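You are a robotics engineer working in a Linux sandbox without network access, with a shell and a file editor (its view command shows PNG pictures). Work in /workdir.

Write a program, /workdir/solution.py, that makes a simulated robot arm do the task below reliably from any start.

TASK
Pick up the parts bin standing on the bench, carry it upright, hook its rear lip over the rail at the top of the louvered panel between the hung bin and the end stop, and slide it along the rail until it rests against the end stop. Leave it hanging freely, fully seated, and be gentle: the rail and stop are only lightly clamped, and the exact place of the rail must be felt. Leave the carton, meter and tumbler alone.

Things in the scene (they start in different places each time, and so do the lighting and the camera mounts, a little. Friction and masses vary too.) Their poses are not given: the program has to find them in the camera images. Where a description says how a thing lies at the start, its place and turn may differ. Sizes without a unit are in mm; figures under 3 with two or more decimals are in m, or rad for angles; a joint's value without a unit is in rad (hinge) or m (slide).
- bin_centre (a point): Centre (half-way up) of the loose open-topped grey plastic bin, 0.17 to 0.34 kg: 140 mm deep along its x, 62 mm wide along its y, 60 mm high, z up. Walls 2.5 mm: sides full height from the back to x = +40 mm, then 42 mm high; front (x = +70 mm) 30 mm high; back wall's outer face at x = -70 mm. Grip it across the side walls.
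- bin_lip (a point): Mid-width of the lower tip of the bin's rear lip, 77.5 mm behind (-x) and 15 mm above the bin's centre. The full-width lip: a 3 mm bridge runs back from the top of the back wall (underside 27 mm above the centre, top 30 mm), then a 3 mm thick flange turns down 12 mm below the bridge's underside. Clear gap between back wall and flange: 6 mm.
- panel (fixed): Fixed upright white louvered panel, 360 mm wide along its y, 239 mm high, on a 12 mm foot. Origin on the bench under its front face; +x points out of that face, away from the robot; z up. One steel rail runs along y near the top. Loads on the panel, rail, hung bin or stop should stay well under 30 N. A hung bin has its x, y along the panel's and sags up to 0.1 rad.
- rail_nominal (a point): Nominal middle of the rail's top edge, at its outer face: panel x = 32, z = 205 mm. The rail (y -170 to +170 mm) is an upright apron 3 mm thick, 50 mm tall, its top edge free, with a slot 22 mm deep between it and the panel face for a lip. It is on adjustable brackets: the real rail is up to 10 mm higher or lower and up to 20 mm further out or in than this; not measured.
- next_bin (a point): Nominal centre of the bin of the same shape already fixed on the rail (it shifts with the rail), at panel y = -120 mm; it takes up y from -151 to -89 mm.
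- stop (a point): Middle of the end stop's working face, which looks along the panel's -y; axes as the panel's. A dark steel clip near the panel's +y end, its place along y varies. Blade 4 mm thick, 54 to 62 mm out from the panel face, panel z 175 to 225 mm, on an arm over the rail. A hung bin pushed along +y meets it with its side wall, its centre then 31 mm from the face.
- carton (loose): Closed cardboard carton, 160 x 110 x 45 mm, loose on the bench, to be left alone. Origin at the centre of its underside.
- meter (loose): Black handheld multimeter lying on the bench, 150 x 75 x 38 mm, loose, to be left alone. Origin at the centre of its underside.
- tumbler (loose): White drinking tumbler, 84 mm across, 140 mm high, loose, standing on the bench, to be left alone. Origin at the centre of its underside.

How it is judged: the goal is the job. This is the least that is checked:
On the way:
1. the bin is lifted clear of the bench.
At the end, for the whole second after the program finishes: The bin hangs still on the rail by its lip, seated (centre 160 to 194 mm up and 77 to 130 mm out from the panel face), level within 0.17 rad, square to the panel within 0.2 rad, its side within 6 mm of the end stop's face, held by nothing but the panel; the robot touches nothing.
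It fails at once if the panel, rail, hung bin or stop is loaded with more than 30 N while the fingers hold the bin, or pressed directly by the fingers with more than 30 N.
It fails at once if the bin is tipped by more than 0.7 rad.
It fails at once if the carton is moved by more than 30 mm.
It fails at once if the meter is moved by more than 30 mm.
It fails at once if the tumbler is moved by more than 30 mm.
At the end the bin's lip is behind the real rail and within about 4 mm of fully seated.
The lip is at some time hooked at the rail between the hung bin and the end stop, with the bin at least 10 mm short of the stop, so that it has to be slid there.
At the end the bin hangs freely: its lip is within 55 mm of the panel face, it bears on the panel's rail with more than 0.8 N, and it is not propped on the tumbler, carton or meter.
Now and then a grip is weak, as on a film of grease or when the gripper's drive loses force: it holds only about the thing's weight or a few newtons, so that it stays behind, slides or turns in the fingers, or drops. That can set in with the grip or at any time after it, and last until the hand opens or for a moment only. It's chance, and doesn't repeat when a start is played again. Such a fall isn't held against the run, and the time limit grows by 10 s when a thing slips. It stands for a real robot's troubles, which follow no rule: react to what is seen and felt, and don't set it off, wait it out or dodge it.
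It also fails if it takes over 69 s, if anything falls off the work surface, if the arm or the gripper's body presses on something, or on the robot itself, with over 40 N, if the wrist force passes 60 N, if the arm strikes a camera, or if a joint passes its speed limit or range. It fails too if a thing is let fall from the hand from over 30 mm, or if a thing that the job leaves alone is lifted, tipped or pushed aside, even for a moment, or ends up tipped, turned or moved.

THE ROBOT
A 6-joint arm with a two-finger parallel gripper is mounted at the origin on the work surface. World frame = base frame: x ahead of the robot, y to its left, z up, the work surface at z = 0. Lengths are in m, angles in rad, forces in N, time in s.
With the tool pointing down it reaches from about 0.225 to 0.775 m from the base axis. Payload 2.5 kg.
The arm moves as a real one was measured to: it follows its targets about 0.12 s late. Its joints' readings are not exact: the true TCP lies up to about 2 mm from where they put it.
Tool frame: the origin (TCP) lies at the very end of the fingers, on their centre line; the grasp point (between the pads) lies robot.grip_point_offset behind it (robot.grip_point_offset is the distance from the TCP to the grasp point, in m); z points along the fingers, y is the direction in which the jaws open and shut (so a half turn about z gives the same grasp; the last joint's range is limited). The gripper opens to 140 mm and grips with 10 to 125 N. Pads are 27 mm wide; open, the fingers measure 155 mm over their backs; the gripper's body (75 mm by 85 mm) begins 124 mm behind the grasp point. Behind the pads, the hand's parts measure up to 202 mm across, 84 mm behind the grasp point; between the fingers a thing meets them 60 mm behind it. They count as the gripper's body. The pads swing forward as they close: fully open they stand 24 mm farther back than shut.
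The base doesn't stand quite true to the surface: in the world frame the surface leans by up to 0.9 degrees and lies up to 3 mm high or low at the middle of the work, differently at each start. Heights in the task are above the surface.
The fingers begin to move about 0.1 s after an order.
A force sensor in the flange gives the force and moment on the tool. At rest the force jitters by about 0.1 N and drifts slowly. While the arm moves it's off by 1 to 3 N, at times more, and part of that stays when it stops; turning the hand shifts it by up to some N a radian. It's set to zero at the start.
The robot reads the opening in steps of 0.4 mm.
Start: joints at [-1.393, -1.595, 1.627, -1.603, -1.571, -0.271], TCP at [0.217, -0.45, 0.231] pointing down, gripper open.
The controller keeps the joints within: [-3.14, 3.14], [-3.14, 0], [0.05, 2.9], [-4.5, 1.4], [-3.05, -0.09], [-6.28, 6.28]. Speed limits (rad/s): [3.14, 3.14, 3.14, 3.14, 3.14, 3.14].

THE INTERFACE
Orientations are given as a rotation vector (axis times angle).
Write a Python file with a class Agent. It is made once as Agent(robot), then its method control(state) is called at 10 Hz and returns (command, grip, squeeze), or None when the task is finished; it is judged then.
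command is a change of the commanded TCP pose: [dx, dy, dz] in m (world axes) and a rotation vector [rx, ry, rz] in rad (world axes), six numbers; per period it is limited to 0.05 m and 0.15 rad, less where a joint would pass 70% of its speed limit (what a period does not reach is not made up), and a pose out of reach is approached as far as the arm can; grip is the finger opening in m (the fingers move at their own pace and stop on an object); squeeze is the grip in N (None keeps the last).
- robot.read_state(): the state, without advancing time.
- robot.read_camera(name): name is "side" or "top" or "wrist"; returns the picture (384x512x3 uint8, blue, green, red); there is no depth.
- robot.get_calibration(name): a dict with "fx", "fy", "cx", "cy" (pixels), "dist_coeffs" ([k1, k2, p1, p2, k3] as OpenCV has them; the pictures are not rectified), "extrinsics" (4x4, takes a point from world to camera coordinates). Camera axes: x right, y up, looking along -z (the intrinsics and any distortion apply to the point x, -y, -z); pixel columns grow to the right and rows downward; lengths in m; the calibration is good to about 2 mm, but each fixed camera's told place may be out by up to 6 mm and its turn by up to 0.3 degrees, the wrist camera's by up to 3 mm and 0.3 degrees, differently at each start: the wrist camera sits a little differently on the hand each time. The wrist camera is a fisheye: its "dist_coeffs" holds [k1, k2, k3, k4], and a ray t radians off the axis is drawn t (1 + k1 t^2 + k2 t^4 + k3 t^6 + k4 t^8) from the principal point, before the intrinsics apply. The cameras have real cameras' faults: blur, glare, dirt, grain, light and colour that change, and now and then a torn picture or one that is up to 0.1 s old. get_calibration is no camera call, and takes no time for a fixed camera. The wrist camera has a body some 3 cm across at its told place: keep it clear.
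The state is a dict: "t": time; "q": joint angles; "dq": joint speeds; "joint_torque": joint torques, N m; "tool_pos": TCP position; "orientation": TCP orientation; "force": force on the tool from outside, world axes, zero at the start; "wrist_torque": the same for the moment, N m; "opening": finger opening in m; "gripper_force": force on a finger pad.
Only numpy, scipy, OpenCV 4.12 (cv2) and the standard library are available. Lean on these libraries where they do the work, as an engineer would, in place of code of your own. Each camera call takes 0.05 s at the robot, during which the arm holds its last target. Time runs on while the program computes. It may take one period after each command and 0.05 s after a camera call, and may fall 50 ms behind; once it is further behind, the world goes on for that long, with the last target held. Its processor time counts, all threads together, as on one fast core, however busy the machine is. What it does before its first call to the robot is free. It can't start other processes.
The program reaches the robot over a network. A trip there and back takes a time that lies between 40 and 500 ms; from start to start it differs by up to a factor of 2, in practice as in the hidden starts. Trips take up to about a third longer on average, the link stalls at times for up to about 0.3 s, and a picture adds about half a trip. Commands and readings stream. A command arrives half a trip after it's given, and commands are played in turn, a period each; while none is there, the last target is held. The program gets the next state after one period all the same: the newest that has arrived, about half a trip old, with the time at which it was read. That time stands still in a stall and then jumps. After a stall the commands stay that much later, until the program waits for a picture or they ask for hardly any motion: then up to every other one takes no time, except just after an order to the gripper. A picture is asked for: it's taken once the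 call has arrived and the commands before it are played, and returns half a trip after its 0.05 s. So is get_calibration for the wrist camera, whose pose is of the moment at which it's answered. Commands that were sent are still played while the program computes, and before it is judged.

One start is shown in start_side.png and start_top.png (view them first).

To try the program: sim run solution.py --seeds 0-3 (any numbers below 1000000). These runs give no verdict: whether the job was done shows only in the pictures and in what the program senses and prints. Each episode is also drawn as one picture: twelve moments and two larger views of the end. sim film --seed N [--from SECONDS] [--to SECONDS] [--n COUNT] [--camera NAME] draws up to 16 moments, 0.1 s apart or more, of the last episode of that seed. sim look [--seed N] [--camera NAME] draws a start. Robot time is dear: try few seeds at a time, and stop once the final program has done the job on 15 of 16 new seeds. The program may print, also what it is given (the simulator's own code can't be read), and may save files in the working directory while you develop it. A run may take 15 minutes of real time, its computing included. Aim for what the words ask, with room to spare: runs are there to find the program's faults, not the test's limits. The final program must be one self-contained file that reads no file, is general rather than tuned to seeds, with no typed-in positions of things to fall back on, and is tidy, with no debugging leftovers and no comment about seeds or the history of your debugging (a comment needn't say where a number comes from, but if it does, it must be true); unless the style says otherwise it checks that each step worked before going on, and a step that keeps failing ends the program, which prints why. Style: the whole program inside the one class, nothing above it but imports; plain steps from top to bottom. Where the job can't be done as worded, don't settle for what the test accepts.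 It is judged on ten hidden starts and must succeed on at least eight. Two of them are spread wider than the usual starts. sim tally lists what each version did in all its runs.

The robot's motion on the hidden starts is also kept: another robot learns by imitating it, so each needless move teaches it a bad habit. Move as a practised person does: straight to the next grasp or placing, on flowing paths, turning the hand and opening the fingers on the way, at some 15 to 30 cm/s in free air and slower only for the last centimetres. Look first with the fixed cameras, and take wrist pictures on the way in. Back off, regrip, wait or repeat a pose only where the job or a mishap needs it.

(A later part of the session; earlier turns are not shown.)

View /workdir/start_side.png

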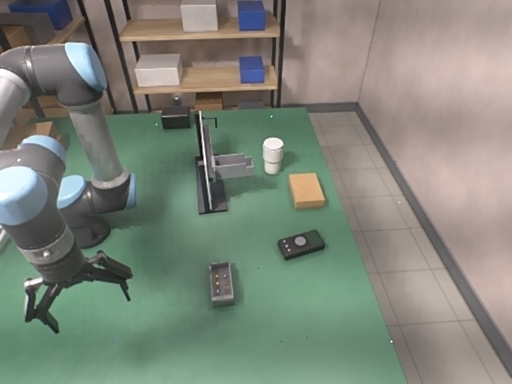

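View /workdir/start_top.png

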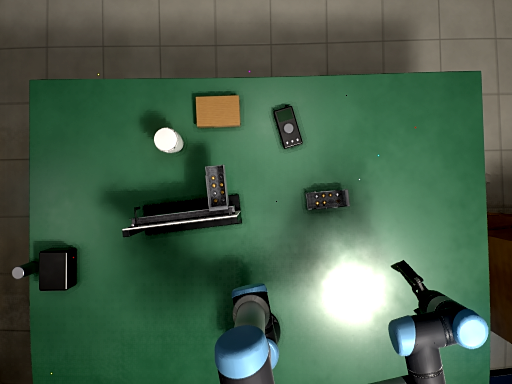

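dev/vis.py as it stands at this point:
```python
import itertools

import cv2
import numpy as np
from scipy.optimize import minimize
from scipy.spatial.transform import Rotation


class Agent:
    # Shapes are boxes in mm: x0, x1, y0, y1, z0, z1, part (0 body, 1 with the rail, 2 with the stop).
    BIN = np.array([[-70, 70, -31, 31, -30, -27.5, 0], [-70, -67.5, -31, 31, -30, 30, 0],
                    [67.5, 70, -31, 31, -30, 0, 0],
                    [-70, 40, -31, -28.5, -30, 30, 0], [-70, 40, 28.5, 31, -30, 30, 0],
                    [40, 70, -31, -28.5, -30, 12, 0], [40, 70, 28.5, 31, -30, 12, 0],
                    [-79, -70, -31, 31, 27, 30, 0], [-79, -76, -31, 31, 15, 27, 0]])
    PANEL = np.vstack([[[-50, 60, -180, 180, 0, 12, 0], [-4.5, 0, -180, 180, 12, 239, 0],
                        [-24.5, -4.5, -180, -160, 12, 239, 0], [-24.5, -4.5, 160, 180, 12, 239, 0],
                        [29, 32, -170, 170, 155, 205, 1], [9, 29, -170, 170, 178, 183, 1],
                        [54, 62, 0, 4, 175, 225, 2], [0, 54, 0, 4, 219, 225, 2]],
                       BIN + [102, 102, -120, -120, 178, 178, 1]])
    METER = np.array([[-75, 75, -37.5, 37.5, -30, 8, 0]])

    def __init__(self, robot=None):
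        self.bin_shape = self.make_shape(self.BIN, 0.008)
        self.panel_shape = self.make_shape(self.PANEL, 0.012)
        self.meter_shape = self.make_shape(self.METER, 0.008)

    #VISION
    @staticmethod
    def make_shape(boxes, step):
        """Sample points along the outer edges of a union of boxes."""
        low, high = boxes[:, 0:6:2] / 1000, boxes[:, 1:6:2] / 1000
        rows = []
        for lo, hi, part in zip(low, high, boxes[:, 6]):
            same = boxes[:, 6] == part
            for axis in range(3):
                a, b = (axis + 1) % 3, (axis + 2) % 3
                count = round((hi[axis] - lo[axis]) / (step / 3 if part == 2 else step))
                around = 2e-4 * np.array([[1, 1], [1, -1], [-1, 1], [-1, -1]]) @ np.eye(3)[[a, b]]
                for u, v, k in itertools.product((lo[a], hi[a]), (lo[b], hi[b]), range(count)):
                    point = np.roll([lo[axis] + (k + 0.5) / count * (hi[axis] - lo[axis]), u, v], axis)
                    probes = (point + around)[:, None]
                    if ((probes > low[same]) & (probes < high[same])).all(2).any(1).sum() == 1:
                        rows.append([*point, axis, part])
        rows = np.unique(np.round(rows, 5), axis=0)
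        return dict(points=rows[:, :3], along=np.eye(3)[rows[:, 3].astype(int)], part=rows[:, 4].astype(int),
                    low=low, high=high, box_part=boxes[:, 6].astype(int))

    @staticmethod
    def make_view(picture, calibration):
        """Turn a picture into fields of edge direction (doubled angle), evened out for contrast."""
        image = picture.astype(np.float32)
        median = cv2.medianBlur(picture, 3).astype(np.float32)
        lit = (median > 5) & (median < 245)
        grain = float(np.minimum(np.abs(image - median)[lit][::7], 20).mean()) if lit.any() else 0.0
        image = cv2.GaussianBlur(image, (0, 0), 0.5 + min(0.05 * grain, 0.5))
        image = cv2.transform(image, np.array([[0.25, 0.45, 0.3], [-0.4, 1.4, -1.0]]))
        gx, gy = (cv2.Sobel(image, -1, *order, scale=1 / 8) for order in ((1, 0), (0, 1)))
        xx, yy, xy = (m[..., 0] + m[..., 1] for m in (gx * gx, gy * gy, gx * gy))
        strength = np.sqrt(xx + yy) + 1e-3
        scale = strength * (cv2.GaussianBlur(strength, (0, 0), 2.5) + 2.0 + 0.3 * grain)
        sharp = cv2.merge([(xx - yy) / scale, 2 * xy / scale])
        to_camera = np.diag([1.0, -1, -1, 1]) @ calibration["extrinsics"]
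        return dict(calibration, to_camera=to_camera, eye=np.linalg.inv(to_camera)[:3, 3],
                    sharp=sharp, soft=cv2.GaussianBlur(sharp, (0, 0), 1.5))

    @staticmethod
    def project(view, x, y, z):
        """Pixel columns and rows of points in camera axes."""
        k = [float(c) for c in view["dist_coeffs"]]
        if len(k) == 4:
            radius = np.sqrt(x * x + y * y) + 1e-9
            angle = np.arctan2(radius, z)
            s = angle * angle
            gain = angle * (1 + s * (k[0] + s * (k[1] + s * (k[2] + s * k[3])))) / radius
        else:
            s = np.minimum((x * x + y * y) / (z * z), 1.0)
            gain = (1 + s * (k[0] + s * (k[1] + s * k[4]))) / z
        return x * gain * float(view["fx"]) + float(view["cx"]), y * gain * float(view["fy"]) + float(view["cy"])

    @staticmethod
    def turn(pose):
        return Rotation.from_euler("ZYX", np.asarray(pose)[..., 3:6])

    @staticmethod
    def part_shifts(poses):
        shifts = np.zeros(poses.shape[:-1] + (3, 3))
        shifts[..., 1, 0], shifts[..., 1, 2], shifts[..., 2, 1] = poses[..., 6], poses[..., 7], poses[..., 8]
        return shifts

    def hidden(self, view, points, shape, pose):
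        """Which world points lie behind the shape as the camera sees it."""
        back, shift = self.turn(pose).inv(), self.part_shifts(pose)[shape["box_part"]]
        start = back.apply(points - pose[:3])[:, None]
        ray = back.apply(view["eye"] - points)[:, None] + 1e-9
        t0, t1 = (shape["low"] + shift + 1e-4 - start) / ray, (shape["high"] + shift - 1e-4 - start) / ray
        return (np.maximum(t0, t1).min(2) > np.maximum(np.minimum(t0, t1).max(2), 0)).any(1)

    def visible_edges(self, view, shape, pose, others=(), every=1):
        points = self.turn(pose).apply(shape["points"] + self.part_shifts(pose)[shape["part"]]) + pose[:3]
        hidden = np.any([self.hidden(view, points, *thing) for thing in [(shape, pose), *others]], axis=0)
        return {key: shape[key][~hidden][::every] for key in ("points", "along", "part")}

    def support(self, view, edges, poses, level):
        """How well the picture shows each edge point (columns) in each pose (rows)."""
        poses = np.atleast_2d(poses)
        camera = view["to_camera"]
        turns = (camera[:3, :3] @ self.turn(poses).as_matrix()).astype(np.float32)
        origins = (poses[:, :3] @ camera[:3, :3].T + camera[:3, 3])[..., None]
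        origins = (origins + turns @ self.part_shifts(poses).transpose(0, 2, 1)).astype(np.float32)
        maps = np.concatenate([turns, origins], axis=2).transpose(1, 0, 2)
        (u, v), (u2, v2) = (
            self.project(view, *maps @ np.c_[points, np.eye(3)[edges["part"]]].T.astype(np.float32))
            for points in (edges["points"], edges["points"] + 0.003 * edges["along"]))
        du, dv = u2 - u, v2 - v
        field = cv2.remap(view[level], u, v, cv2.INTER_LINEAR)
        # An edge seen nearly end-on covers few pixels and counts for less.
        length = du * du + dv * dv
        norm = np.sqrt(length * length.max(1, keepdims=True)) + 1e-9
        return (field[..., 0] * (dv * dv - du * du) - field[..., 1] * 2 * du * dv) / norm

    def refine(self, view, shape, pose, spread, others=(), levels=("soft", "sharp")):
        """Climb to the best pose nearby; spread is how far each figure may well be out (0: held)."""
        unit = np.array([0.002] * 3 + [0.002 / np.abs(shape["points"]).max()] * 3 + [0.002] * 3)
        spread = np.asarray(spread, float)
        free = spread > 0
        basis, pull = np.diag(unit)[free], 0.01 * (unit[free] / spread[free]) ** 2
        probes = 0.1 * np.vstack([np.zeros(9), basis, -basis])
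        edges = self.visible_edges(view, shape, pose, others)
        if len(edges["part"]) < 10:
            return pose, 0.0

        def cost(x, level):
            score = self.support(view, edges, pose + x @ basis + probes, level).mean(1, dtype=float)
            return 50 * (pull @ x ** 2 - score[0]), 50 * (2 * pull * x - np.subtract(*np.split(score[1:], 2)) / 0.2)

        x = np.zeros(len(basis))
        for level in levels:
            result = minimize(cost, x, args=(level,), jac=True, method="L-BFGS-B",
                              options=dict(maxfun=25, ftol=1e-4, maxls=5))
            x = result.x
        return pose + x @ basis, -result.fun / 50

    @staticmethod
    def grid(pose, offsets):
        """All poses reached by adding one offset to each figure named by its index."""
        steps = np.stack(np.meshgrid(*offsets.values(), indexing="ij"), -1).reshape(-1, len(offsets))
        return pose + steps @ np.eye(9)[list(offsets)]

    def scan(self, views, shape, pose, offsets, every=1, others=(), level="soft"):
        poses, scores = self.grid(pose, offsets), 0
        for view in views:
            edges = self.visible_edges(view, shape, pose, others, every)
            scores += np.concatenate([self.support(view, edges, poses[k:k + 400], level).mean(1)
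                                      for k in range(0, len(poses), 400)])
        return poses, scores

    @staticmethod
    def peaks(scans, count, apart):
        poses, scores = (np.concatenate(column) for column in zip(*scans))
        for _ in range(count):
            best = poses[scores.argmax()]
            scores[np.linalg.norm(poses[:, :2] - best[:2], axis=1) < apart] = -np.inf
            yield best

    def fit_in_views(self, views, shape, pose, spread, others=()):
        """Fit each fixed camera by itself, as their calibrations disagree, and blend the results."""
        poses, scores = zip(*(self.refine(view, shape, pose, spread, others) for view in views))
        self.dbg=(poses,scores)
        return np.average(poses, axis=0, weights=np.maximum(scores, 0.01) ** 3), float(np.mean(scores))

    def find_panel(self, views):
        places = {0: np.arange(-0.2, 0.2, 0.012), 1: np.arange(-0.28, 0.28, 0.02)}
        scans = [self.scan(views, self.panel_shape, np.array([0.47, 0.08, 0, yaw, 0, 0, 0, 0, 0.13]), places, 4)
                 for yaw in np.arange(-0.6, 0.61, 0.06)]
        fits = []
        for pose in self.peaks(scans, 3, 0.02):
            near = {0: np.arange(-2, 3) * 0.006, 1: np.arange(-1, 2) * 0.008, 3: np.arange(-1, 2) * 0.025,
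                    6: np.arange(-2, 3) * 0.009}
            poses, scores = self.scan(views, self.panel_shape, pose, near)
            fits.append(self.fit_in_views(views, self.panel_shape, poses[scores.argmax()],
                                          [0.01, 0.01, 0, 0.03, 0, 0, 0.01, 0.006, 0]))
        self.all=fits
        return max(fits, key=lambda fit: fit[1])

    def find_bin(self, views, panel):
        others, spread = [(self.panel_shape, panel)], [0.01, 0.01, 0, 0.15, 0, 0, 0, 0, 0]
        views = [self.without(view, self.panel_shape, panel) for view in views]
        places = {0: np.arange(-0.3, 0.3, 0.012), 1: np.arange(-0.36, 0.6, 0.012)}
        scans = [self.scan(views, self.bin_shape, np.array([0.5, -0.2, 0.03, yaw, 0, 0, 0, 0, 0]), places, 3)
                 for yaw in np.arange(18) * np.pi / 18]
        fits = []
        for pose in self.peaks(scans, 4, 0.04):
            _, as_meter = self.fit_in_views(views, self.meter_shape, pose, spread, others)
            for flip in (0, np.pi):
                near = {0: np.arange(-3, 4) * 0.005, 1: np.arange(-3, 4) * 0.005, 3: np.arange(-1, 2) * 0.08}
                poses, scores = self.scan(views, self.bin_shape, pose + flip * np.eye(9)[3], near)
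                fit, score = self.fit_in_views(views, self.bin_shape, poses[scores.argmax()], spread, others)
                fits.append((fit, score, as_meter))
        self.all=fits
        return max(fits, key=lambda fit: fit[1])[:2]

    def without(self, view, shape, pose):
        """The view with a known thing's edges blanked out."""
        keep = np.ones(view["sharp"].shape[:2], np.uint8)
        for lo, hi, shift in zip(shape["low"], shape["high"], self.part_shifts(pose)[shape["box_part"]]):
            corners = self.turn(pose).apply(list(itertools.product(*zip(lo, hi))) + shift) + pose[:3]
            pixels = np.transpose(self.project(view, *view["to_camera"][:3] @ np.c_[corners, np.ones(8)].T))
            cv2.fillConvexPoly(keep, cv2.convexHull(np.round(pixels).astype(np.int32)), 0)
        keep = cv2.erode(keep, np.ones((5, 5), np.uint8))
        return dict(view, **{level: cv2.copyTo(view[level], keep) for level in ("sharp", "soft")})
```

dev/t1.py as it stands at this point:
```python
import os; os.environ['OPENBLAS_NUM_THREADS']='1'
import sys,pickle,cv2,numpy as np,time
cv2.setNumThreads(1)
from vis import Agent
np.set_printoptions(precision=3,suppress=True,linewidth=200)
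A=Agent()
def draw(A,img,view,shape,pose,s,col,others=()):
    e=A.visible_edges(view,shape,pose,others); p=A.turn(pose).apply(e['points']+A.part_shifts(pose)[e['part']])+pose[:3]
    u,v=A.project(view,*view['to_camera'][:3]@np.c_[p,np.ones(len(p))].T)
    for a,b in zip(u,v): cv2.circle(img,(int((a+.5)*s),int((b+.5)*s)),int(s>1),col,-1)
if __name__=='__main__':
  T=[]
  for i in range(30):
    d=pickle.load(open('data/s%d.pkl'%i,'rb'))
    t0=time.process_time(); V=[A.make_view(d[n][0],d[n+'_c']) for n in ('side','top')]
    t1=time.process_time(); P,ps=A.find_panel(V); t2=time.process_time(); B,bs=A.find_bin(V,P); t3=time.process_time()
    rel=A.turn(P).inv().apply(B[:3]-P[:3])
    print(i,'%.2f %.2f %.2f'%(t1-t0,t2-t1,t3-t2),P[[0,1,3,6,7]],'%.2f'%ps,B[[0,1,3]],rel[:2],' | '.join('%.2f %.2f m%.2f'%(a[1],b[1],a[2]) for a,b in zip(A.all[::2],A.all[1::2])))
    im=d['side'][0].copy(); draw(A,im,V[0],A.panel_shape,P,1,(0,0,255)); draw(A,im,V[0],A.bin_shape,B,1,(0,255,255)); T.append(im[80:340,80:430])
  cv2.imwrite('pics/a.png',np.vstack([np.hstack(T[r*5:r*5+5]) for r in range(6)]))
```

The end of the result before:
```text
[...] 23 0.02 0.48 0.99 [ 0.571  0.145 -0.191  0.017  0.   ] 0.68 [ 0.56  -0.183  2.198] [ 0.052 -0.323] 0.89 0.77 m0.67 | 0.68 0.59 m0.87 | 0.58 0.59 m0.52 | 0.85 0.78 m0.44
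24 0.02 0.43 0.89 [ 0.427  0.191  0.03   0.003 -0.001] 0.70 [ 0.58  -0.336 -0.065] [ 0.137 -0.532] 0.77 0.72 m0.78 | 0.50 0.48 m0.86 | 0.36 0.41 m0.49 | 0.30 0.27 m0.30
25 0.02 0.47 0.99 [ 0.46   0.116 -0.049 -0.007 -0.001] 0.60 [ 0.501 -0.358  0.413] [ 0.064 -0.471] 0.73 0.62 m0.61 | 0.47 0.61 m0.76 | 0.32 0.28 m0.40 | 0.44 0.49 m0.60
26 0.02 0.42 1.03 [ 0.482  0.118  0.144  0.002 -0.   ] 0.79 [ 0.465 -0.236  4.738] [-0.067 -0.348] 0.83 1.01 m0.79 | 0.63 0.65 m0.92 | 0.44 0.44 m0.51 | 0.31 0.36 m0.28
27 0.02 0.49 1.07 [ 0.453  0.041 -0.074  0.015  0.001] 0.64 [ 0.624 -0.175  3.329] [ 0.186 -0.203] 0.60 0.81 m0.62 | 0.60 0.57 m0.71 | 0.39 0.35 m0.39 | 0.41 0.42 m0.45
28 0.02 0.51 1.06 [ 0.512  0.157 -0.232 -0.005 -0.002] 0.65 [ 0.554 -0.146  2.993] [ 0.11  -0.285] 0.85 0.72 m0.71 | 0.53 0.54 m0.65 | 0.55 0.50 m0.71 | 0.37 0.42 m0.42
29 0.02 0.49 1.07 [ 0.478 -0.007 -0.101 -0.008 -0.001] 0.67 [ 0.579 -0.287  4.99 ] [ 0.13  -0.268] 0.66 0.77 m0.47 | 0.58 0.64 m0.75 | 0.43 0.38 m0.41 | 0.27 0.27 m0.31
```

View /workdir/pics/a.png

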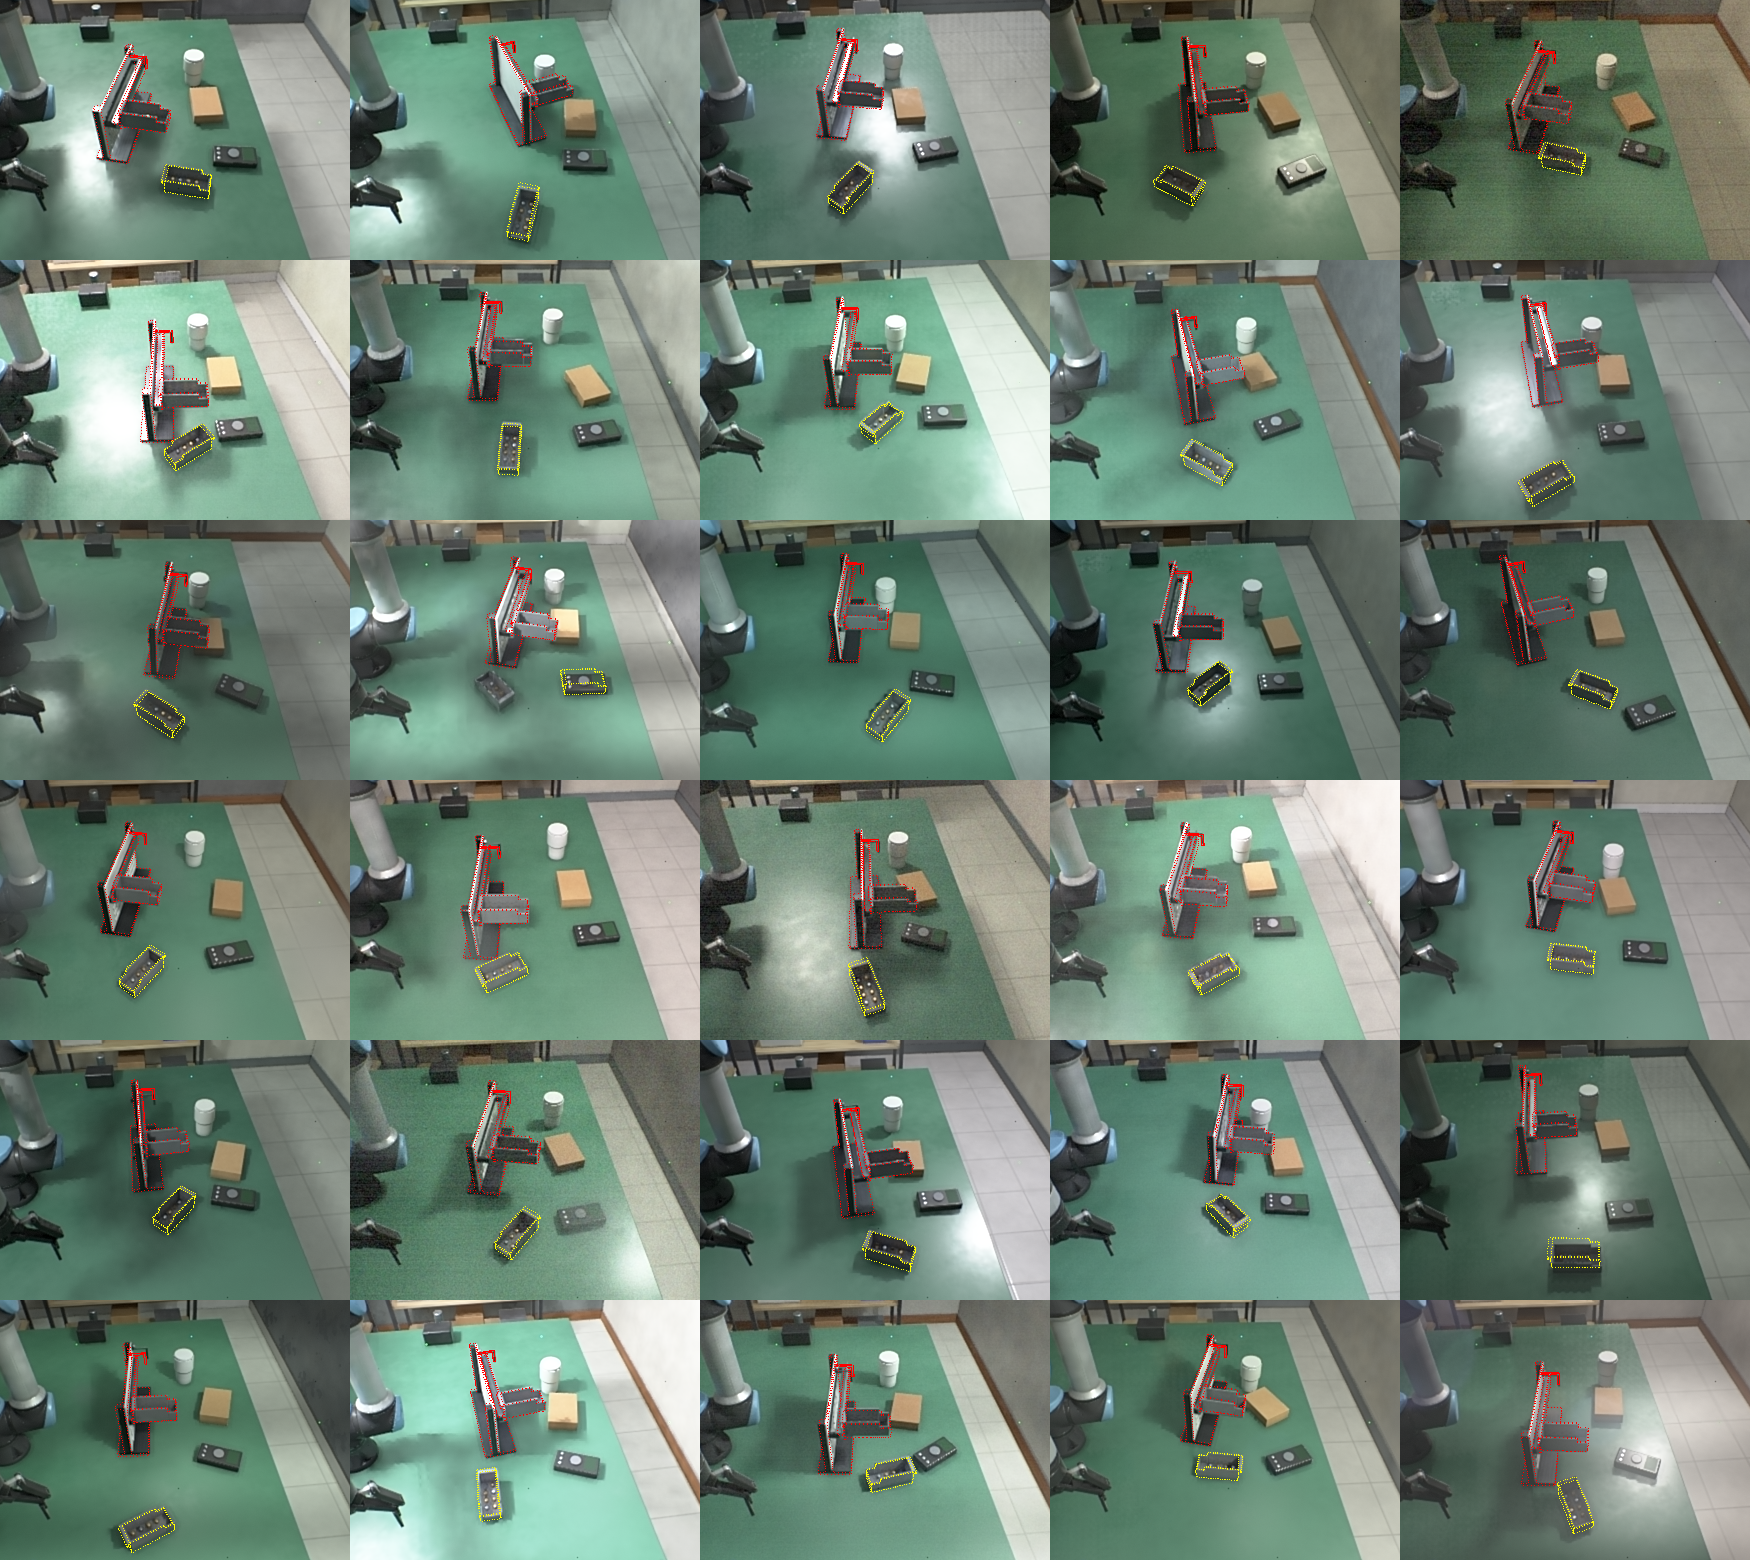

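```bash
cd /workdir; cat > dev/head.py <<'E'
import itertools

import cv2
import numpy as np
from scipy.interpolate import BSpline
from scipy.ndimage import gaussian_filter1d
from scipy.optimize import minimize
from scipy.spatial.transform import Rotation


class Agent:
    """Hangs the parts bin on the panel's rail and slides it against the end stop.

    A pose has nine figures: x, y, z, yaw, pitch, roll and, for the panel only, how far the rail is
    out and up from nominal and the stop's y. The hand's pose is that of the TCP with z up the
    fingers and x towards the bin's front, which puts the wrist camera over the lip.
    The steps are generators that yield one command per control period.
    """

    # Shapes are boxes in mm: x0, x1, y0, y1, z0, z1, part (0 body, 1 with the rail, 2 with the stop).
    BIN = np.array([[-70, 70, -31, 31, -30, -27.5, 0],                                        # floor
                    [-70, -67.5, -31, 31, -30, 30, 0], [67.5, 70, -31, 31, -30, 0, 0],        # back, front
                    [-70, 40, -31, -28.5, -30, 30, 0], [-70, 40, 28.5, 31, -30, 30, 0],       # sides
                    [40, 70, -31, -28.5, -30, 12, 0], [40, 70, 28.5, 31, -30, 12, 0],
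                    [-79, -70, -31, 31, 27, 30, 0], [-79, -76, -31, 31, 15, 27, 0]])          # lip
    PANEL = np.vstack([[[-50, 60, -180, 180, 0, 12, 0], [-4.5, 0, -180, 180, 12, 239, 0],     # foot, plate
                        [-24.5, -4.5, -180, -160, 12, 239, 0], [-24.5, -4.5, 160, 180, 12, 239, 0],  # posts
                        [29, 32, -170, 170, 155, 205, 1], [9, 29, -170, 170, 178, 183, 1],    # rail, slot floor
                        [54, 62, 0, 4, 175, 225, 2], [0, 54, 0, 4, 219, 225, 2]],             # stop, its arm
                       BIN + [102, 102, -120, -120, 178, 178, 1]])                            # hung bin
    METER = np.array([[-75, 75, -37.5, 37.5, -30, 8, 0]])  # origin as high as a standing bin's

    TOOL_IN_HAND = Rotation.from_euler("y", np.pi)
    OPEN, SHUT, SQUEEZE = 0.086, 0.04, 40.0
    GRIP_DEPTH = 0.015  # TCP below the bin's centre
    STANDOFF = np.array([0.03, -0.03, 0.026])  # where the bin is brought, from its final place
    SPEED, TURN_RATE, CREEP = 0.28, 1.3, 0.007
    TOUCH = 3.0  # rise in force that counts as contact
    TRIES = 4

    class Mishap(Exception):
        """A step didn't work; the job can be taken up again."""

    class GiveUp(Exception):
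        """The job can't be finished."""

    def __init__(self, robot):
        self.bin_shape = self.make_shape(self.BIN, 0.008)
        self.panel_shape = self.make_shape(self.PANEL, 0.012)
        self.meter_shape = self.make_shape(self.METER, 0.008)
        self.open_hand, self.shut_hand = self.make_hand(self.OPEN * 500), self.make_hand(31)
        self.robot = robot
        self.state = self.target = self.camera_in_hand = self.panel = None
        self.grip = 0.14
        self.held = None  # the bin's pose in the hand
        self.steps = self.job()

    def control(self, state):
        self.state = state
        try:
            return next(self.steps, None)
        except self.GiveUp as reason:
            print(f"Stopped: {reason}.")
            return None

    # ---------------------------------------------------------------- the job

    def job(self):
        self.target = self.hand_pose()
        self.camera_in_hand = self.robot.get_calibration("wrist")
        self.camera_in_hand["extrinsics"] = self.camera_in_hand["extrinsics"] @ self.matrix(self.target)
        bin_pose = self.survey()
        try:
            bin_pose = yield from self.approach(bin_pose)
            yield from self.grasp(bin_pose)
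            yield from self.carry()
            yield from self.sight_rail()
            yield from self.hook()
            yield from self.slide()
            yield from self.release()
        except self.Mishap as e:
            print(e)

    def survey(self):
        """Find the panel (once) and the loose bin with the fixed cameras."""
        for _ in range(self.TRIES):
            views = [self.make_view(self.robot.read_camera(name), self.robot.get_calibration(name))
                     for name in ("side", "top")]
            if self.panel is None:
                self.panel = self.find_panel(views)
            bin_pose = None if self.panel is None else self.find_bin(views)
            if bin_pose is not None:
                return bin_pose
        raise self.GiveUp("the panel can't be seen" if self.panel is None else "no upright bin is seen on the bench")

    def approach(self, bin_pose):
        """Come over the bin and measure it with the wrist camera."""
        for _ in range(self.TRIES):
            over = self.plan_grasp(bin_pose)[0]
            yield from self.follow(self.plan_route(over), self.OPEN)
            view = yield from self.wrist_view()
            seen = self.measure_bin(view, bin_pose)
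            if seen is not None and np.cos(seen[3] - bin_pose[3]) > 0.9:
                return seen
            bin_pose = self.survey() if seen is None else seen
        raise self.GiveUp("the wrist camera doesn't find the bin")

    def grasp(self, bin_pose):
        yield from self.follow(self.curve([self.target, *self.plan_grasp(bin_pose)[1:]]), speed=0.16)
        self.grip = self.SHUT
        for _ in range(25):
            yield from self.hold(1)
            if self.state["gripper_force"] > 0.5 * self.SQUEEZE and self.state["opening"] < 0.066:
                break
        if abs(self.state["opening"] - 0.062) > 0.005:
            raise self.Mishap("the fingers didn't close on the bin's sides")
        self.held = self.relative(self.target, bin_pose)

    def carry(self):
        yield from self.follow(self.plan_route(self.hand_for(self.hung_pose(self.STANDOFF), self.held)))

    def sight_rail(self):
        """Measure the bin in the hand, the rail and the stop in one picture, so that camera errors cancel."""
        view = yield from self.wrist_view()
        self.held = self.measure_held(view)
        self.panel = self.measure_panel(view)

    def hook(self):
        out, along, up = self.turn(self.panel).as_matrix().T
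        start = self.hand_for(self.hung_pose([0.007, self.STANDOFF[1], 0.021]), self.held)
        yield from self.follow(self.curve([self.target, start]), speed=0.08)
        touch = yield from self.feel(-out, 0.007, "the rail's face")
        yield from self.follow(self.curve([self.target, self.shifted(touch, 0.0013 * out)]))
        touch = yield from self.feel(-up, 0.021, "the rail's top")
        yield from self.follow(self.curve([self.target, self.shifted(touch, 0.0015 * up)]))

    def slide(self):
        out, along, up = self.turn(self.panel).as_matrix().T
        touch = yield from self.feel(along, -self.STANDOFF[1], "the stop")
        yield from self.follow(self.curve([self.target, self.shifted(touch, -0.0003 * along - 0.001 * up)]))

    def release(self):
        view = yield from self.wrist_view()
        self.measure_held(view)
        self.held = None
        self.grip = self.OPEN
        yield from self.hold(6)
        yield from self.follow(self.curve([self.target, self.compose(self.target, self.pose(0, 0, 0.08))]))
        view = yield from self.wrist_view()

    # ---------------------------------------------------------------- moving

    def command(self, pose):
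        turn = self.turn(pose) * self.turn(self.target).inv()
        change = np.r_[pose[:3] - self.target[:3], turn.as_rotvec()]
        self.target = pose
        yield change, self.grip, self.SQUEEZE
        if self.held is not None and self.state["opening"] < 0.054:
            self.held = None
            raise self.Mishap("the bin slipped out of the fingers")

    def hold(self, periods):
        for _ in range(periods):
            yield from self.command(self.target)

    def follow(self, path, grip=None, speed=SPEED):
        """Run along a path of poses, easing in and out, and bring the fingers to grip on the way."""
        steps = np.diff(path, axis=0)
        times = np.maximum(np.linalg.norm(steps[:, :3], axis=1) / speed,
                           np.linalg.norm(steps[:, 3:6], axis=1) / self.TURN_RATE)
        times = np.r_[0, np.cumsum(times + 1e-9)]
        cruise = int(np.ceil(times[-1] / 0.1))
        pace = np.convolve(np.ones(cruise), np.hanning(min(cruise, 7) + 2))
        first_grip = self.grip
        for share in np.cumsum(pace) / pace.sum():
            if grip is not None:
                self.grip = first_grip + (grip - first_grip) * min(1.0, 2 * share)
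            yield from self.command(np.array([np.interp(share * times[-1], times, column) for column in path.T]))

    def feel(self, direction, expected, what):
        """Advance until the bin meets resistance; return the hand's pose at first touch."""
        start, travelled = self.target, 0.0
        history = []
        while travelled < expected + 0.012:
            reached = (self.state["tool_pos"] - start[:3]) @ direction
            history.append((reached, -self.state["force"] @ direction))
            rise = history[-1][1] - np.median([f for _, f in history[-10:]])
            if rise > self.TOUCH:
                print(what, expected, reached, travelled, rise)
                return self.shifted(start, (reached - 0.0003) * direction)
            speed = np.clip(4 * (expected - 0.004 - travelled), self.CREEP, 0.03)
            if travelled - reached < max(0.003, expected - 0.002 - reached):
                travelled += 0.1 * speed
            yield from self.command(self.shifted(start, travelled * direction))
        raise self.Mishap(f"{what} wasn't felt")

    def hand_pose(self):
        turn = Rotation.from_rotvec(self.state["orientation"]) * self.TOOL_IN_HAND.inv()
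        return self.pose(*self.state["tool_pos"], *turn.as_euler("ZYX"))

    # ---------------------------------------------------------------- planning

    def hung_pose(self, offset=(0, 0, 0)):
        """The bin seated on the rail against the stop, moved by an offset in the panel's axes."""
        rail_out, rail_up, stop = self.panel[6:]
        return self.compose(self.panel, self.pose(*np.add([0.102 + rail_out, stop - 0.031, 0.178 + rail_up], offset)))

    def hand_for(self, bin_pose, held):
        return self.compose(bin_pose, self.relative(held, self.pose()))

    def hand_points(self, hand):
        eye = np.linalg.inv(self.camera_in_hand["extrinsics"])[:3, 3]
        return np.vstack([hand["points"], eye + list(itertools.product((-0.02, 0.02), repeat=3))])

    def clearance(self, poses, points):
        """For each pose of the hand, how far the points that it carries stay from the panel."""
        local = np.linalg.inv(self.matrix(self.panel)) @ self.matrix(np.atleast_2d(poses))
        points = (local[:, :3, :3] @ points.T + local[:, :3, 3:]).astype(np.float32)
        shift = self.part_shifts(self.panel)[self.panel_shape["box_part"]]
        low, high = ((self.panel_shape[side] + shift).astype(np.float32)[:, None, :, None] for side in ("low", "high"))
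        gaps = np.maximum(np.maximum(low - points, points - high), 0)
        return np.sqrt((gaps * gaps).sum(2).min((0, 2)))

    def plan_grasp(self, bin_pose):
        """The hand's way in: over the bin, at its rim, gripping. It leaves the middle, or leans, only for room."""
        open_points, shut_points = self.hand_points(self.open_hand), self.hand_points(self.shut_hand)
        away = self.turn(self.panel).apply([0, -1, 0])
        options = itertools.product((0, 0.008, 0.016, 0.026, -0.01, -0.02), np.arange(-4, 5) * 0.12, (0, 0.03, 0.06))
        best_cost, best = np.inf, None
        for effort, along, lean, berth in sorted((25 * abs(a) + 2 * abs(l) + b, a, l, b) for a, l, b in options):
            if effort >= best_cost:
                break
            in_bin = self.pose(along - 0.02 * np.sin(lean), 0, -self.GRIP_DEPTH, 0, lean)
            grip, hanging = self.compose(bin_pose, in_bin), self.compose(self.hung_pose(), in_bin)
            rim, over = (self.compose(grip, self.pose(0, 0, back)) for back in (0.065, 0.1))
            way = [self.shifted(over, berth * away), rim, (rim + grip) / 2, grip]
            reach = np.linalg.norm(self.compose(hanging, self.pose(0, 0, 0.345))[:2])
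            lacking = [0.014 - self.clearance(way, open_points), 0.008 - self.clearance(hanging, shut_points),
                       [0.2 * (reach - 0.78)]]
            cost = effort + 20000 * (np.maximum(np.concatenate(lacking), 0) ** 2).sum()
            if cost < best_cost:
                best_cost, best = cost, way
                self.dbg = (along, lean, berth, 0.014 - lacking[0], 0.008 - lacking[1], reach)
        return best

    def plan_route(self, goal):
        """The shortest of a family of smooth arcs to the goal that keeps the hand and its load off the panel."""
        points = self.hand_points(self.open_hand if self.held is None else self.shut_hand)
        start, goal = self.unwrapped([self.target, goal])
        # The last joint turns against the hand's yaw and has a limited range.
        wrist = self.state["q"][5] - (goal[3] - start[3]) + np.arctan2(goal[1], goal[0]) - np.arctan2(start[1], start[0])
        if abs(wrist) > 6.0:
            goal[3] += 2 * np.pi * np.sign(wrist)
        lift = [start]
        if self.held is not None:
            points = np.vstack([points, self.turn(self.held).apply(self.bin_shape["points"][::3]) + self.held[:3]])
            lift.append(self.shifted(start, self.turn(start).apply([0, 0, 0.06])))
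        out, along, up = self.turn(self.panel).as_matrix().T
        best_room, best = -1.0, None
        for rise, berth, swing in sorted(itertools.product((0, 0.05, 0.08, 0.12, 0.17), (0, 0.06, 0.12), (0, 0.05)), key=sum):
            first, second = 0.8 * start + 0.2 * goal, 0.2 * start + 0.8 * goal
            first[2] = second[2] = max(start[2], goal[2]) + rise
            second[3:6] = goal[3:6]
            low, high = (first, second) if start[2] < goal[2] else (second, first)
            low[:3] -= berth * along
            high[:3] += swing * out
            path = self.curve([*lift, first, second, goal], unwrap=False)
            gaps = self.clearance(path[::2], points)
            from_ends = np.linalg.norm(path[::2, None, :3] - path[[0, -1], :3], axis=2)
            wanted = np.minimum(0.022, (0.7 * gaps[[0, -1]] + 0.1 * from_ends).min(1)) + 1e-4
            room = (gaps / wanted).min()
            if room > best_room:
                best_room, best = room, path
                self.dbg2 = (rise, berth, swing, room, gaps.min())
            if room >= 1:
                break
        return best

    def curve(self, poses, unwrap=True):
        """A smooth path from the first pose to the last, drawn towards those between."""
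        degree = min(len(poses) - 1, 2)
        knots = np.r_[[0] * degree, np.linspace(0, 1, len(poses) - degree + 1), [1] * degree]
        return BSpline(knots, self.unwrapped(poses) if unwrap else poses, degree)(np.linspace(0, 1, 61))

    # ---------------------------------------------------------------- poses

    @staticmethod
    def pose(*figures):
        return np.r_[figures, np.zeros(9 - len(figures))]

    @staticmethod
    def unwrapped(poses):
        poses = np.array(poses)
        poses[:, 3] = np.unwrap(poses[:, 3])
        return poses

    def shifted(self, pose, step):
        return pose + self.pose(*step)

    def matrix(self, pose):
        matrix = np.zeros(pose.shape[:-1] + (4, 4))
        matrix[..., :3, :3], matrix[..., :3, 3], matrix[..., 3, 3] = self.turn(pose).as_matrix(), pose[..., :3], 1
        return matrix

    def compose(self, frame, pose):
        turn = self.turn(frame)
        return self.pose(*frame[:3] + turn.apply(pose[:3]), *(turn * self.turn(pose)).as_euler("ZYX"))

    def relative(self, frame, pose):
        back = self.turn(frame).inv()
        return self.pose(*back.apply(pose[:3] - frame[:3]), *(back * self.turn(pose)).as_euler("ZYX"))

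    # ---------------------------------------------------------------- finding things

    def wrist_view(self):
        yield from self.hold(2)
        picture = self.robot.read_camera("wrist")
        self.state = self.robot.read_state()
        extrinsics = self.camera_in_hand["extrinsics"] @ np.linalg.inv(self.matrix(self.hand_pose()))
        return self.make_view(picture, dict(self.camera_in_hand, extrinsics=extrinsics))

    def find_panel(self, views):
        places = {0: np.arange(-0.2, 0.2, 0.012), 1: np.arange(-0.28, 0.28, 0.02)}
        scans = [self.scan(views, self.panel_shape, self.pose(0.48, 0.08, 0, yaw, 0, 0, 0, 0, 0.13), places, every=5)
                 for yaw in np.arange(-10, 11) * 0.06]
        near = {0: np.arange(-2, 3) * 0.006, 1: np.arange(-1, 2) * 0.008, 3: np.arange(-1, 2) * 0.025,
                6: np.arange(-2, 3) * 0.009}
        fits = [self.fit(views, self.panel_shape, pose, near, self.pose(0.01, 0.01, 0, 0.03, 0, 0, 0.01, 0.006))
                for pose in self.peaks(scans, 3, 0.02)]
        pose, score = max(fits, key=lambda fit: fit[1])
        return pose if score > 0.4 else None

    def find_bin(self, views):
        others, spread = [(self.panel_shape, self.panel)], self.pose(0.01, 0.01, 0, 0.15)
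        views = [self.without(view, self.panel_shape, self.panel) for view in views]
        places = {0: np.arange(-0.27, 0.32, 0.012), 1: np.arange(-0.33, 0.55, 0.012)}
        scans = [self.scan(views, self.bin_shape, self.pose(0.5, -0.2, 0.03, yaw), places, every=3)
                 for yaw in np.arange(18) * np.pi / 18]
        near = {0: np.arange(-3, 4) * 0.005, 1: np.arange(-3, 4) * 0.005, 3: np.arange(-1, 2) * 0.08}
        found = []
        for peak in self.peaks(scans, 4, 0.06):
            fits = [self.fit(views, self.bin_shape, peak + self.pose(0, 0, 0, flip), near, spread, others)
                    for flip in (0, np.pi)]
            as_meter = self.fit(views, self.meter_shape, peak, {3: near[3]}, spread, others)[1]
            found.append((*max(fits, key=lambda fit: fit[1]), as_meter))
        # The meter has much the same outline: leave out the find that looks most like it.
        found.sort(key=lambda find: 2 * find[2] - find[1])
        if found[-1][2] > found[-1][1]:
            found.pop()
        pose, score, _ = max(found, key=lambda find: 2 * find[1] - find[2])
        return pose if score > 0.4 else None

    def measure_bin(self, view, guess):
        others = [(self.open_hand, self.hand_pose()), (self.panel_shape, self.panel)]
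        near = {0: np.arange(-6, 7) * 0.0035, 1: np.arange(-6, 7) * 0.0035, 3: np.arange(-2, 3) * 0.05}
        fits = [self.fit([view], self.bin_shape, self.compose(guess, flip), near, self.pose(0.01, 0.01, 0.004, 0.1), others)
                for flip in (self.pose(), self.pose(-0.009, 0, 0, np.pi))]
        pose, score = max(fits, key=lambda fit: fit[1])
        print('bin', [round(f[1],2) for f in fits], self.relative(guess, pose)[:4]*1000)
        return pose if score > 0.4 else None

    def measure_held(self, view):
        hand = self.matrix(self.hand_pose())
        view = dict(view, to_camera=view["to_camera"] @ hand)
        near = {0: np.arange(-3, 4) * 0.003, 1: [-0.002, 0, 0.002], 2: np.arange(-3, 2) * 0.006, 4: np.arange(-2, 3) * 0.08}
        pose, score = self.fit([view], self.bin_shape, self.held, near, self.pose(0.01, 0.005, 0.01, 0.01, 0.1),
                               [(self.shut_hand, self.pose())])
        print('held', round(score,2), (pose - self.held)[:6]*1000)
        return pose

    def measure_panel(self, view):
        hand = self.hand_pose()
        others = [(self.shut_hand, hand), (self.bin_shape, self.compose(hand, self.held))]
        near = {0: np.arange(-5, 6) * 0.003, 1: np.arange(-4, 5) * 0.004, 3: np.arange(-2, 3) * 0.015}
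        spread = self.pose(0.01, 0.01, 0.005, 0.03, 0.01, 0.01, 0.01, 0.01)
        pose, _ = self.fit([view], self.panel_shape, self.panel, near, spread, others)
        rail = {0: np.arange(-2, 3) * 0.002, 6: np.arange(-4, 5) * 0.002, 7: np.arange(-4, 5) * 0.003 - pose[7]}
        pose, score = self.fit([view], self.panel_shape, pose, rail, spread, others)
        stop = self.make_shape(self.PANEL[self.PANEL[:, 6] == 2], 0.012)
        poses, scores = self.scan([view], stop, pose, {8: np.arange(0.03, 0.168, 0.0005) - pose[8]}, level="sharp")
        print('panel', round(score,2), (pose - self.panel)*1000, poses[scores.argmax()][6:]*1000, scores.max())
        return poses[scores.argmax()]

    # ---------------------------------------------------------------- matching shapes to edges

    def make_hand(self, half_gap):
        finger = np.array([[-14, 14, half_gap, half_gap + 10, 4, 70, 0], [-18, 18, half_gap, half_gap + 33, 70, 110, 0],
                           [-18, 18, 25, 58 + 0.4 * half_gap, 110, 185, 0]])
        mirrored = finger[:, [0, 1, 3, 2, 4, 5, 6]] * [1, 1, -1, -1, 1, 1, 1]
        return self.make_shape(np.vstack([finger, mirrored, [-38, 38, -43, 43, 143, 300, 0]]), 0.025)

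    def fit(self, views, shape, pose, offsets, spread, others=()):
        """Scan around a pose, refine it in each view by itself (calibrations disagree) and blend the results."""
        poses, scores = self.scan(views, shape, pose, offsets, others=others)
        poses, scores = zip(*(self.refine(view, shape, poses[scores.argmax()], spread, others) for view in views))
        return np.average(poses, axis=0, weights=np.maximum(scores, 0.01) ** 3), float(np.mean(scores))

E
python3 - <<'E'
v=open('dev/vis.py').read().split('    #VISION\n')[1]
a=v.index('    def fit_in_views'); b=v.index('    def without')
v=v[:a]+v[b:]
v=v.replace(''' eye=np.linalg.inv(to_camera)[:3, 3],
                    sharp''',' sharp').replace('view["eye"]','np.linalg.inv(view["to_camera"])[:3, 3]')
open('solution.py','w').write(open('dev/head.py').read()+v)
E
cat > dev/wrap.py <<'E'


import pickle, traceback
np.set_printoptions(precision=1,suppress=True,linewidth=200)
Base=Agent
class Spy:
    def __init__(s,r,a): s.r=r; s.a=a
    def __getattr__(s,k): return getattr(s.r,k)
    def read_camera(s,n):
        p=s.r.read_camera(n); a=s.a
        a.dump(dict(k='pic',n=n,p=p,st=s.r.read_state(),cal=a.camera_in_hand if n=='wrist' else s.r.get_calibration(n),panel=a.panel,held=a.held,target=a.target,ph=a.ph))
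        return p
class Agent(Base):
    def __init__(s,r):
        Base.__init__(s,Spy(r,s)); s.ph=''
        k=int(abs(r.get_calibration('top')['extrinsics'][0][3])*1e7); print('key',k)
        s.f=open('/workdir/data/l_%d.pkl'%k,'wb')
    def dump(s,d): pickle.dump(d,s.f); s.f.flush()
    def control(s,st):
        o=Base.control(s,st)
        g=s.steps; ph=[]
        while g is not None and hasattr(g,'gi_code'): ph.append(g.gi_code.co_name); g=g.gi_yieldfrom
        s.ph='/'.join(ph[1:-1])
        s.dump(dict(k='st',st=st,target=s.target,ph=s.ph,panel=s.panel))
        return o
E
cat > dev/run.sh <<'E'
cd /workdir; cat solution.py dev/wrap.py $2 > dev/logged.py
sim run dev/logged.py --seeds $1 > /tmp/o.txt; python3 - <<'P'
import re,os
for l in open('/tmp/o.txt'):
    m=re.match(r'seed (\d+)',l)
    if m: s=m[1]
    m=re.search(r'key (\d+)',l)
    if m: os.rename('data/l_%s.pkl'%m[1],'data/r%s.pkl'%s)
    elif 'printed:' not in l: print(l.rstrip().replace('(forces smoothed over 0.04 s; joint_speed as a share of its limit)',''))
P
E
cat > dev/t2.py <<'E'
import os; os.environ['OPENBLAS_NUM_THREADS']='1'
import sys,pickle,cv2,numpy as np,time
cv2.setNumThreads(1); sys.path.insert(0,'.')
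from solution import Agent
np.set_printoptions(precision=3,suppress=True,linewidth=200,legacy='1.25')
A=Agent(None)
for i in range(30):
    d=pickle.load(open('data/s%d.pkl'%i,'rb')); A.state=d['st']; A.target=A.hand_pose(); A.held=None
    A.camera_in_hand=dict(d['wrist_c'],extrinsics=d['wrist_c']['extrinsics']@A.matrix(A.target))
    V=[A.make_view(d[n][1],d[n+'_c']) for n in ('side','top')]
    A.panel=A.find_panel(V); B=A.find_bin(V); t=time.process_time()
    w=A.plan_grasp(B); t1=time.process_time(); A.plan_route(w[0]); a=A.dbg2; A.target=w[-1]; A.held=A.relative(w[-1],B); t2=time.process_time()
    A.plan_route(A.hand_for(A.hung_pose(A.STANDOFF),A.held))
    print(i,B[[0,1,3]],np.hstack(A.dbg),np.array(a),np.array(A.dbg2),'%.2f %.2f'%(t1-t,time.process_time()-t2))
E
python3 dev/t2.py
```

```text
0 [ 0.63  -0.22   6.034] [0.    0.    0.    0.068 0.068 0.066 0.053 0.042 0.579] [0.    0.    0.    2.897 0.064] [0.08  0.06  0.    1.421 0.025] 0.00 0.02
1 [ 0.564 -0.314  4.395] [0.    0.    0.    0.208 0.197 0.193 0.192 0.023 0.694] [0.    0.    0.    9.418 0.208] [0.12  0.    0.05  1.239 0.025] 0.00 0.02
2 [ 0.518 -0.244  3.966] [0.    0.    0.    0.167 0.167 0.162 0.156 0.037 0.66 ] [0.    0.    0.    7.544 0.167] [0.08  0.    0.    1.188 0.025] 0.00 0.01
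3 [ 0.429 -0.209  2.563] [0.    0.    0.    0.074 0.074 0.074 0.074 0.025 0.619] [0.    0.    0.    3.346 0.074] [0.17  0.    0.05  1.421 0.025] 0.00 0.04
4 [ 0.534 -0.126  6.02 ] [0.008 0.24  0.    0.019 0.015 0.015 0.013 0.032 0.642] [0.    0.    0.    1.004 0.015] [0.08  0.12  0.    0.601 0.009] 0.02 0.04
5 [ 0.609 -0.222  3.633] [0.026 0.    0.03  0.034 0.011 0.011 0.012 0.048 0.666] [0.    0.    0.    1.528 0.034] [0.08  0.12  0.    0.324 0.007] 0.06 0.04
6 [ 0.537 -0.231  4.634] [0.    0.    0.    0.195 0.18  0.169 0.163 0.033 0.621] [0.    0.    0.    8.823 0.195] [0.08  0.    0.    1.243 0.025] 0.00 0.01
7 [ 0.591 -0.136  0.731] [0.    0.    0.    0.037 0.037 0.037 0.037 0.044 0.632] [0.    0.    0.    1.663 0.037] [0.08  0.06  0.    1.062 0.023] 0.00 0.02
8 [ 0.531 -0.278  5.697] [0.    0.    0.    0.121 0.102 0.092 0.092 0.024 0.583] [0.    0.    0.    5.466 0.121] [0.12  0.    0.    1.003 0.022] 0.00 0.01
9 [ 0.513 -0.335  0.522] [0.    0.    0.    0.232 0.232 0.232 0.232 0.047 0.638] [ 0.     0.     0.    10.483  0.232] [0.12  0.    0.05  1.421 0.025] 0.00 0.02
10 [ 0.55  -0.247  5.633] [0.    0.    0.    0.106 0.099 0.09  0.089 0.015 0.706] [0.    0.    0.    4.785 0.106] [0.12  0.    0.    1.172 0.025] 0.00 0.01
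11 [0.727 0.184 3.049] [0.    0.    0.    0.094 0.091 0.09  0.09  0.047 0.697] [0.08  0.    0.    1.101 0.024] [0.    0.    0.    1.421 0.025] 0.00 0.00
12 [ 0.612 -0.247  3.942] [0.    0.    0.    0.206 0.206 0.202 0.195 0.018 0.671] [0.    0.    0.    9.304 0.206] [0.08  0.    0.    1.415 0.025] 0.00 0.01
13 [ 0.533 -0.117  3.837] [0.    0.    0.    0.036 0.036 0.036 0.036 0.044 0.596] [0.    0.    0.    1.625 0.036] [0.08  0.12  0.    1.308 0.025] 0.00 0.03
14 [ 0.651 -0.17   5.783] [0.    0.    0.    0.17  0.161 0.149 0.143 0.028 0.554] [0.    0.    0.    7.705 0.17 ] [0.08  0.    0.    1.421 0.025] 0.00 0.01
15 [ 0.488 -0.23   3.974] [0.    0.    0.    0.127 0.127 0.116 0.102 0.013 0.576] [0.    0.    0.    5.738 0.127] [0.08  0.    0.    1.136 0.025] 0.00 0.01
16 [ 0.503 -0.258  0.428] [0.    0.    0.    0.016 0.016 0.016 0.017 0.017 0.536] [0.    0.    0.    1.416 0.016] [0.08  0.12  0.    1.208 0.021] 0.00 0.03
17 [ 0.549 -0.313  4.978] [0.    0.    0.    0.1   0.075 0.062 0.06  0.025 0.676] [0.    0.    0.    4.509 0.1  ] [0.17  0.    0.    1.159 0.025] 0.00 0.02
18 [ 0.548 -0.249  0.452] [0.    0.    0.    0.102 0.102 0.102 0.103 0.029 0.609] [0.    0.    0.    4.612 0.102] [0.08  0.    0.    1.421 0.025] 0.00 0.01
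19 [ 0.569 -0.173  6.139] [0.    0.    0.    0.077 0.077 0.077 0.078 0.035 0.658] [0.    0.    0.    3.488 0.077] [0.08  0.    0.    1.386 0.025] 0.00 0.01
20 [ 0.563 -0.157  3.957] [0.    0.    0.    0.07  0.07  0.07  0.07  0.009 0.599] [0.    0.    0.    3.178 0.07 ] [0.12  0.    0.    1.057 0.023] 0.00 0.01
21 [ 0.552 -0.24   3.974] [0.    0.    0.    0.126 0.126 0.119 0.111 0.047 0.652] [0.    0.    0.    5.714 0.126] [0.08  0.    0.    1.289 0.025] 0.00 0.01
22 [ 0.616 -0.288  5.893] [0.    0.    0.    0.113 0.1   0.09  0.089 0.047 0.632] [0.    0.    0.    5.042 0.111] [0.08  0.    0.    1.017 0.022] 0.00 0.01
23 [ 0.56  -0.183  2.199] [0.    0.    0.    0.095 0.095 0.095 0.095 0.042 0.74 ] [0.    0.    0.    4.306 0.095] [0.12  0.    0.    1.092 0.024] 0.00 0.01
24 [ 0.581 -0.344 -0.062] [0.    0.    0.    0.307 0.307 0.307 0.302 0.029 0.605] [ 0.     0.     0.    13.818  0.305] [0.08  0.    0.    1.181 0.025] 0.00 0.01
25 [ 0.501 -0.357  0.416] [0.    0.    0.    0.22  0.22  0.22  0.22  0.019 0.598] [0.    0.    0.    9.939 0.22 ] [0.08  0.    0.    1.078 0.024] 0.00 0.01
26 [ 0.465 -0.236  4.738] [0.    0.    0.    0.109 0.086 0.075 0.074 0.028 0.615] [0.    0.    0.    4.911 0.109] [0.17  0.    0.    1.007 0.022] 0.00 0.02
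27 [ 0.624 -0.175  3.332] [ 0.    -0.48   0.     0.026  0.02   0.017  0.016  0.011  0.45 ] [0.    0.12  0.05  0.912 0.02 ] [0.17  0.06  0.    0.253 0.005] 0.04 0.04
28 [ 0.554 -0.146  2.994] [0.    0.    0.    0.057 0.057 0.057 0.057 0.021 0.67 ] [0.    0.    0.    2.565 0.057] [0.12  0.    0.    1.314 0.025] 0.00 0.02
29 [ 0.579 -0.287  4.988] [0.    0.    0.    0.079 0.075 0.046 0.018 0.019 0.588] [0.    0.    0.    3.59  0.079] [0.12  0.06  0.    1.388 0.018] 0.00 0.02
```

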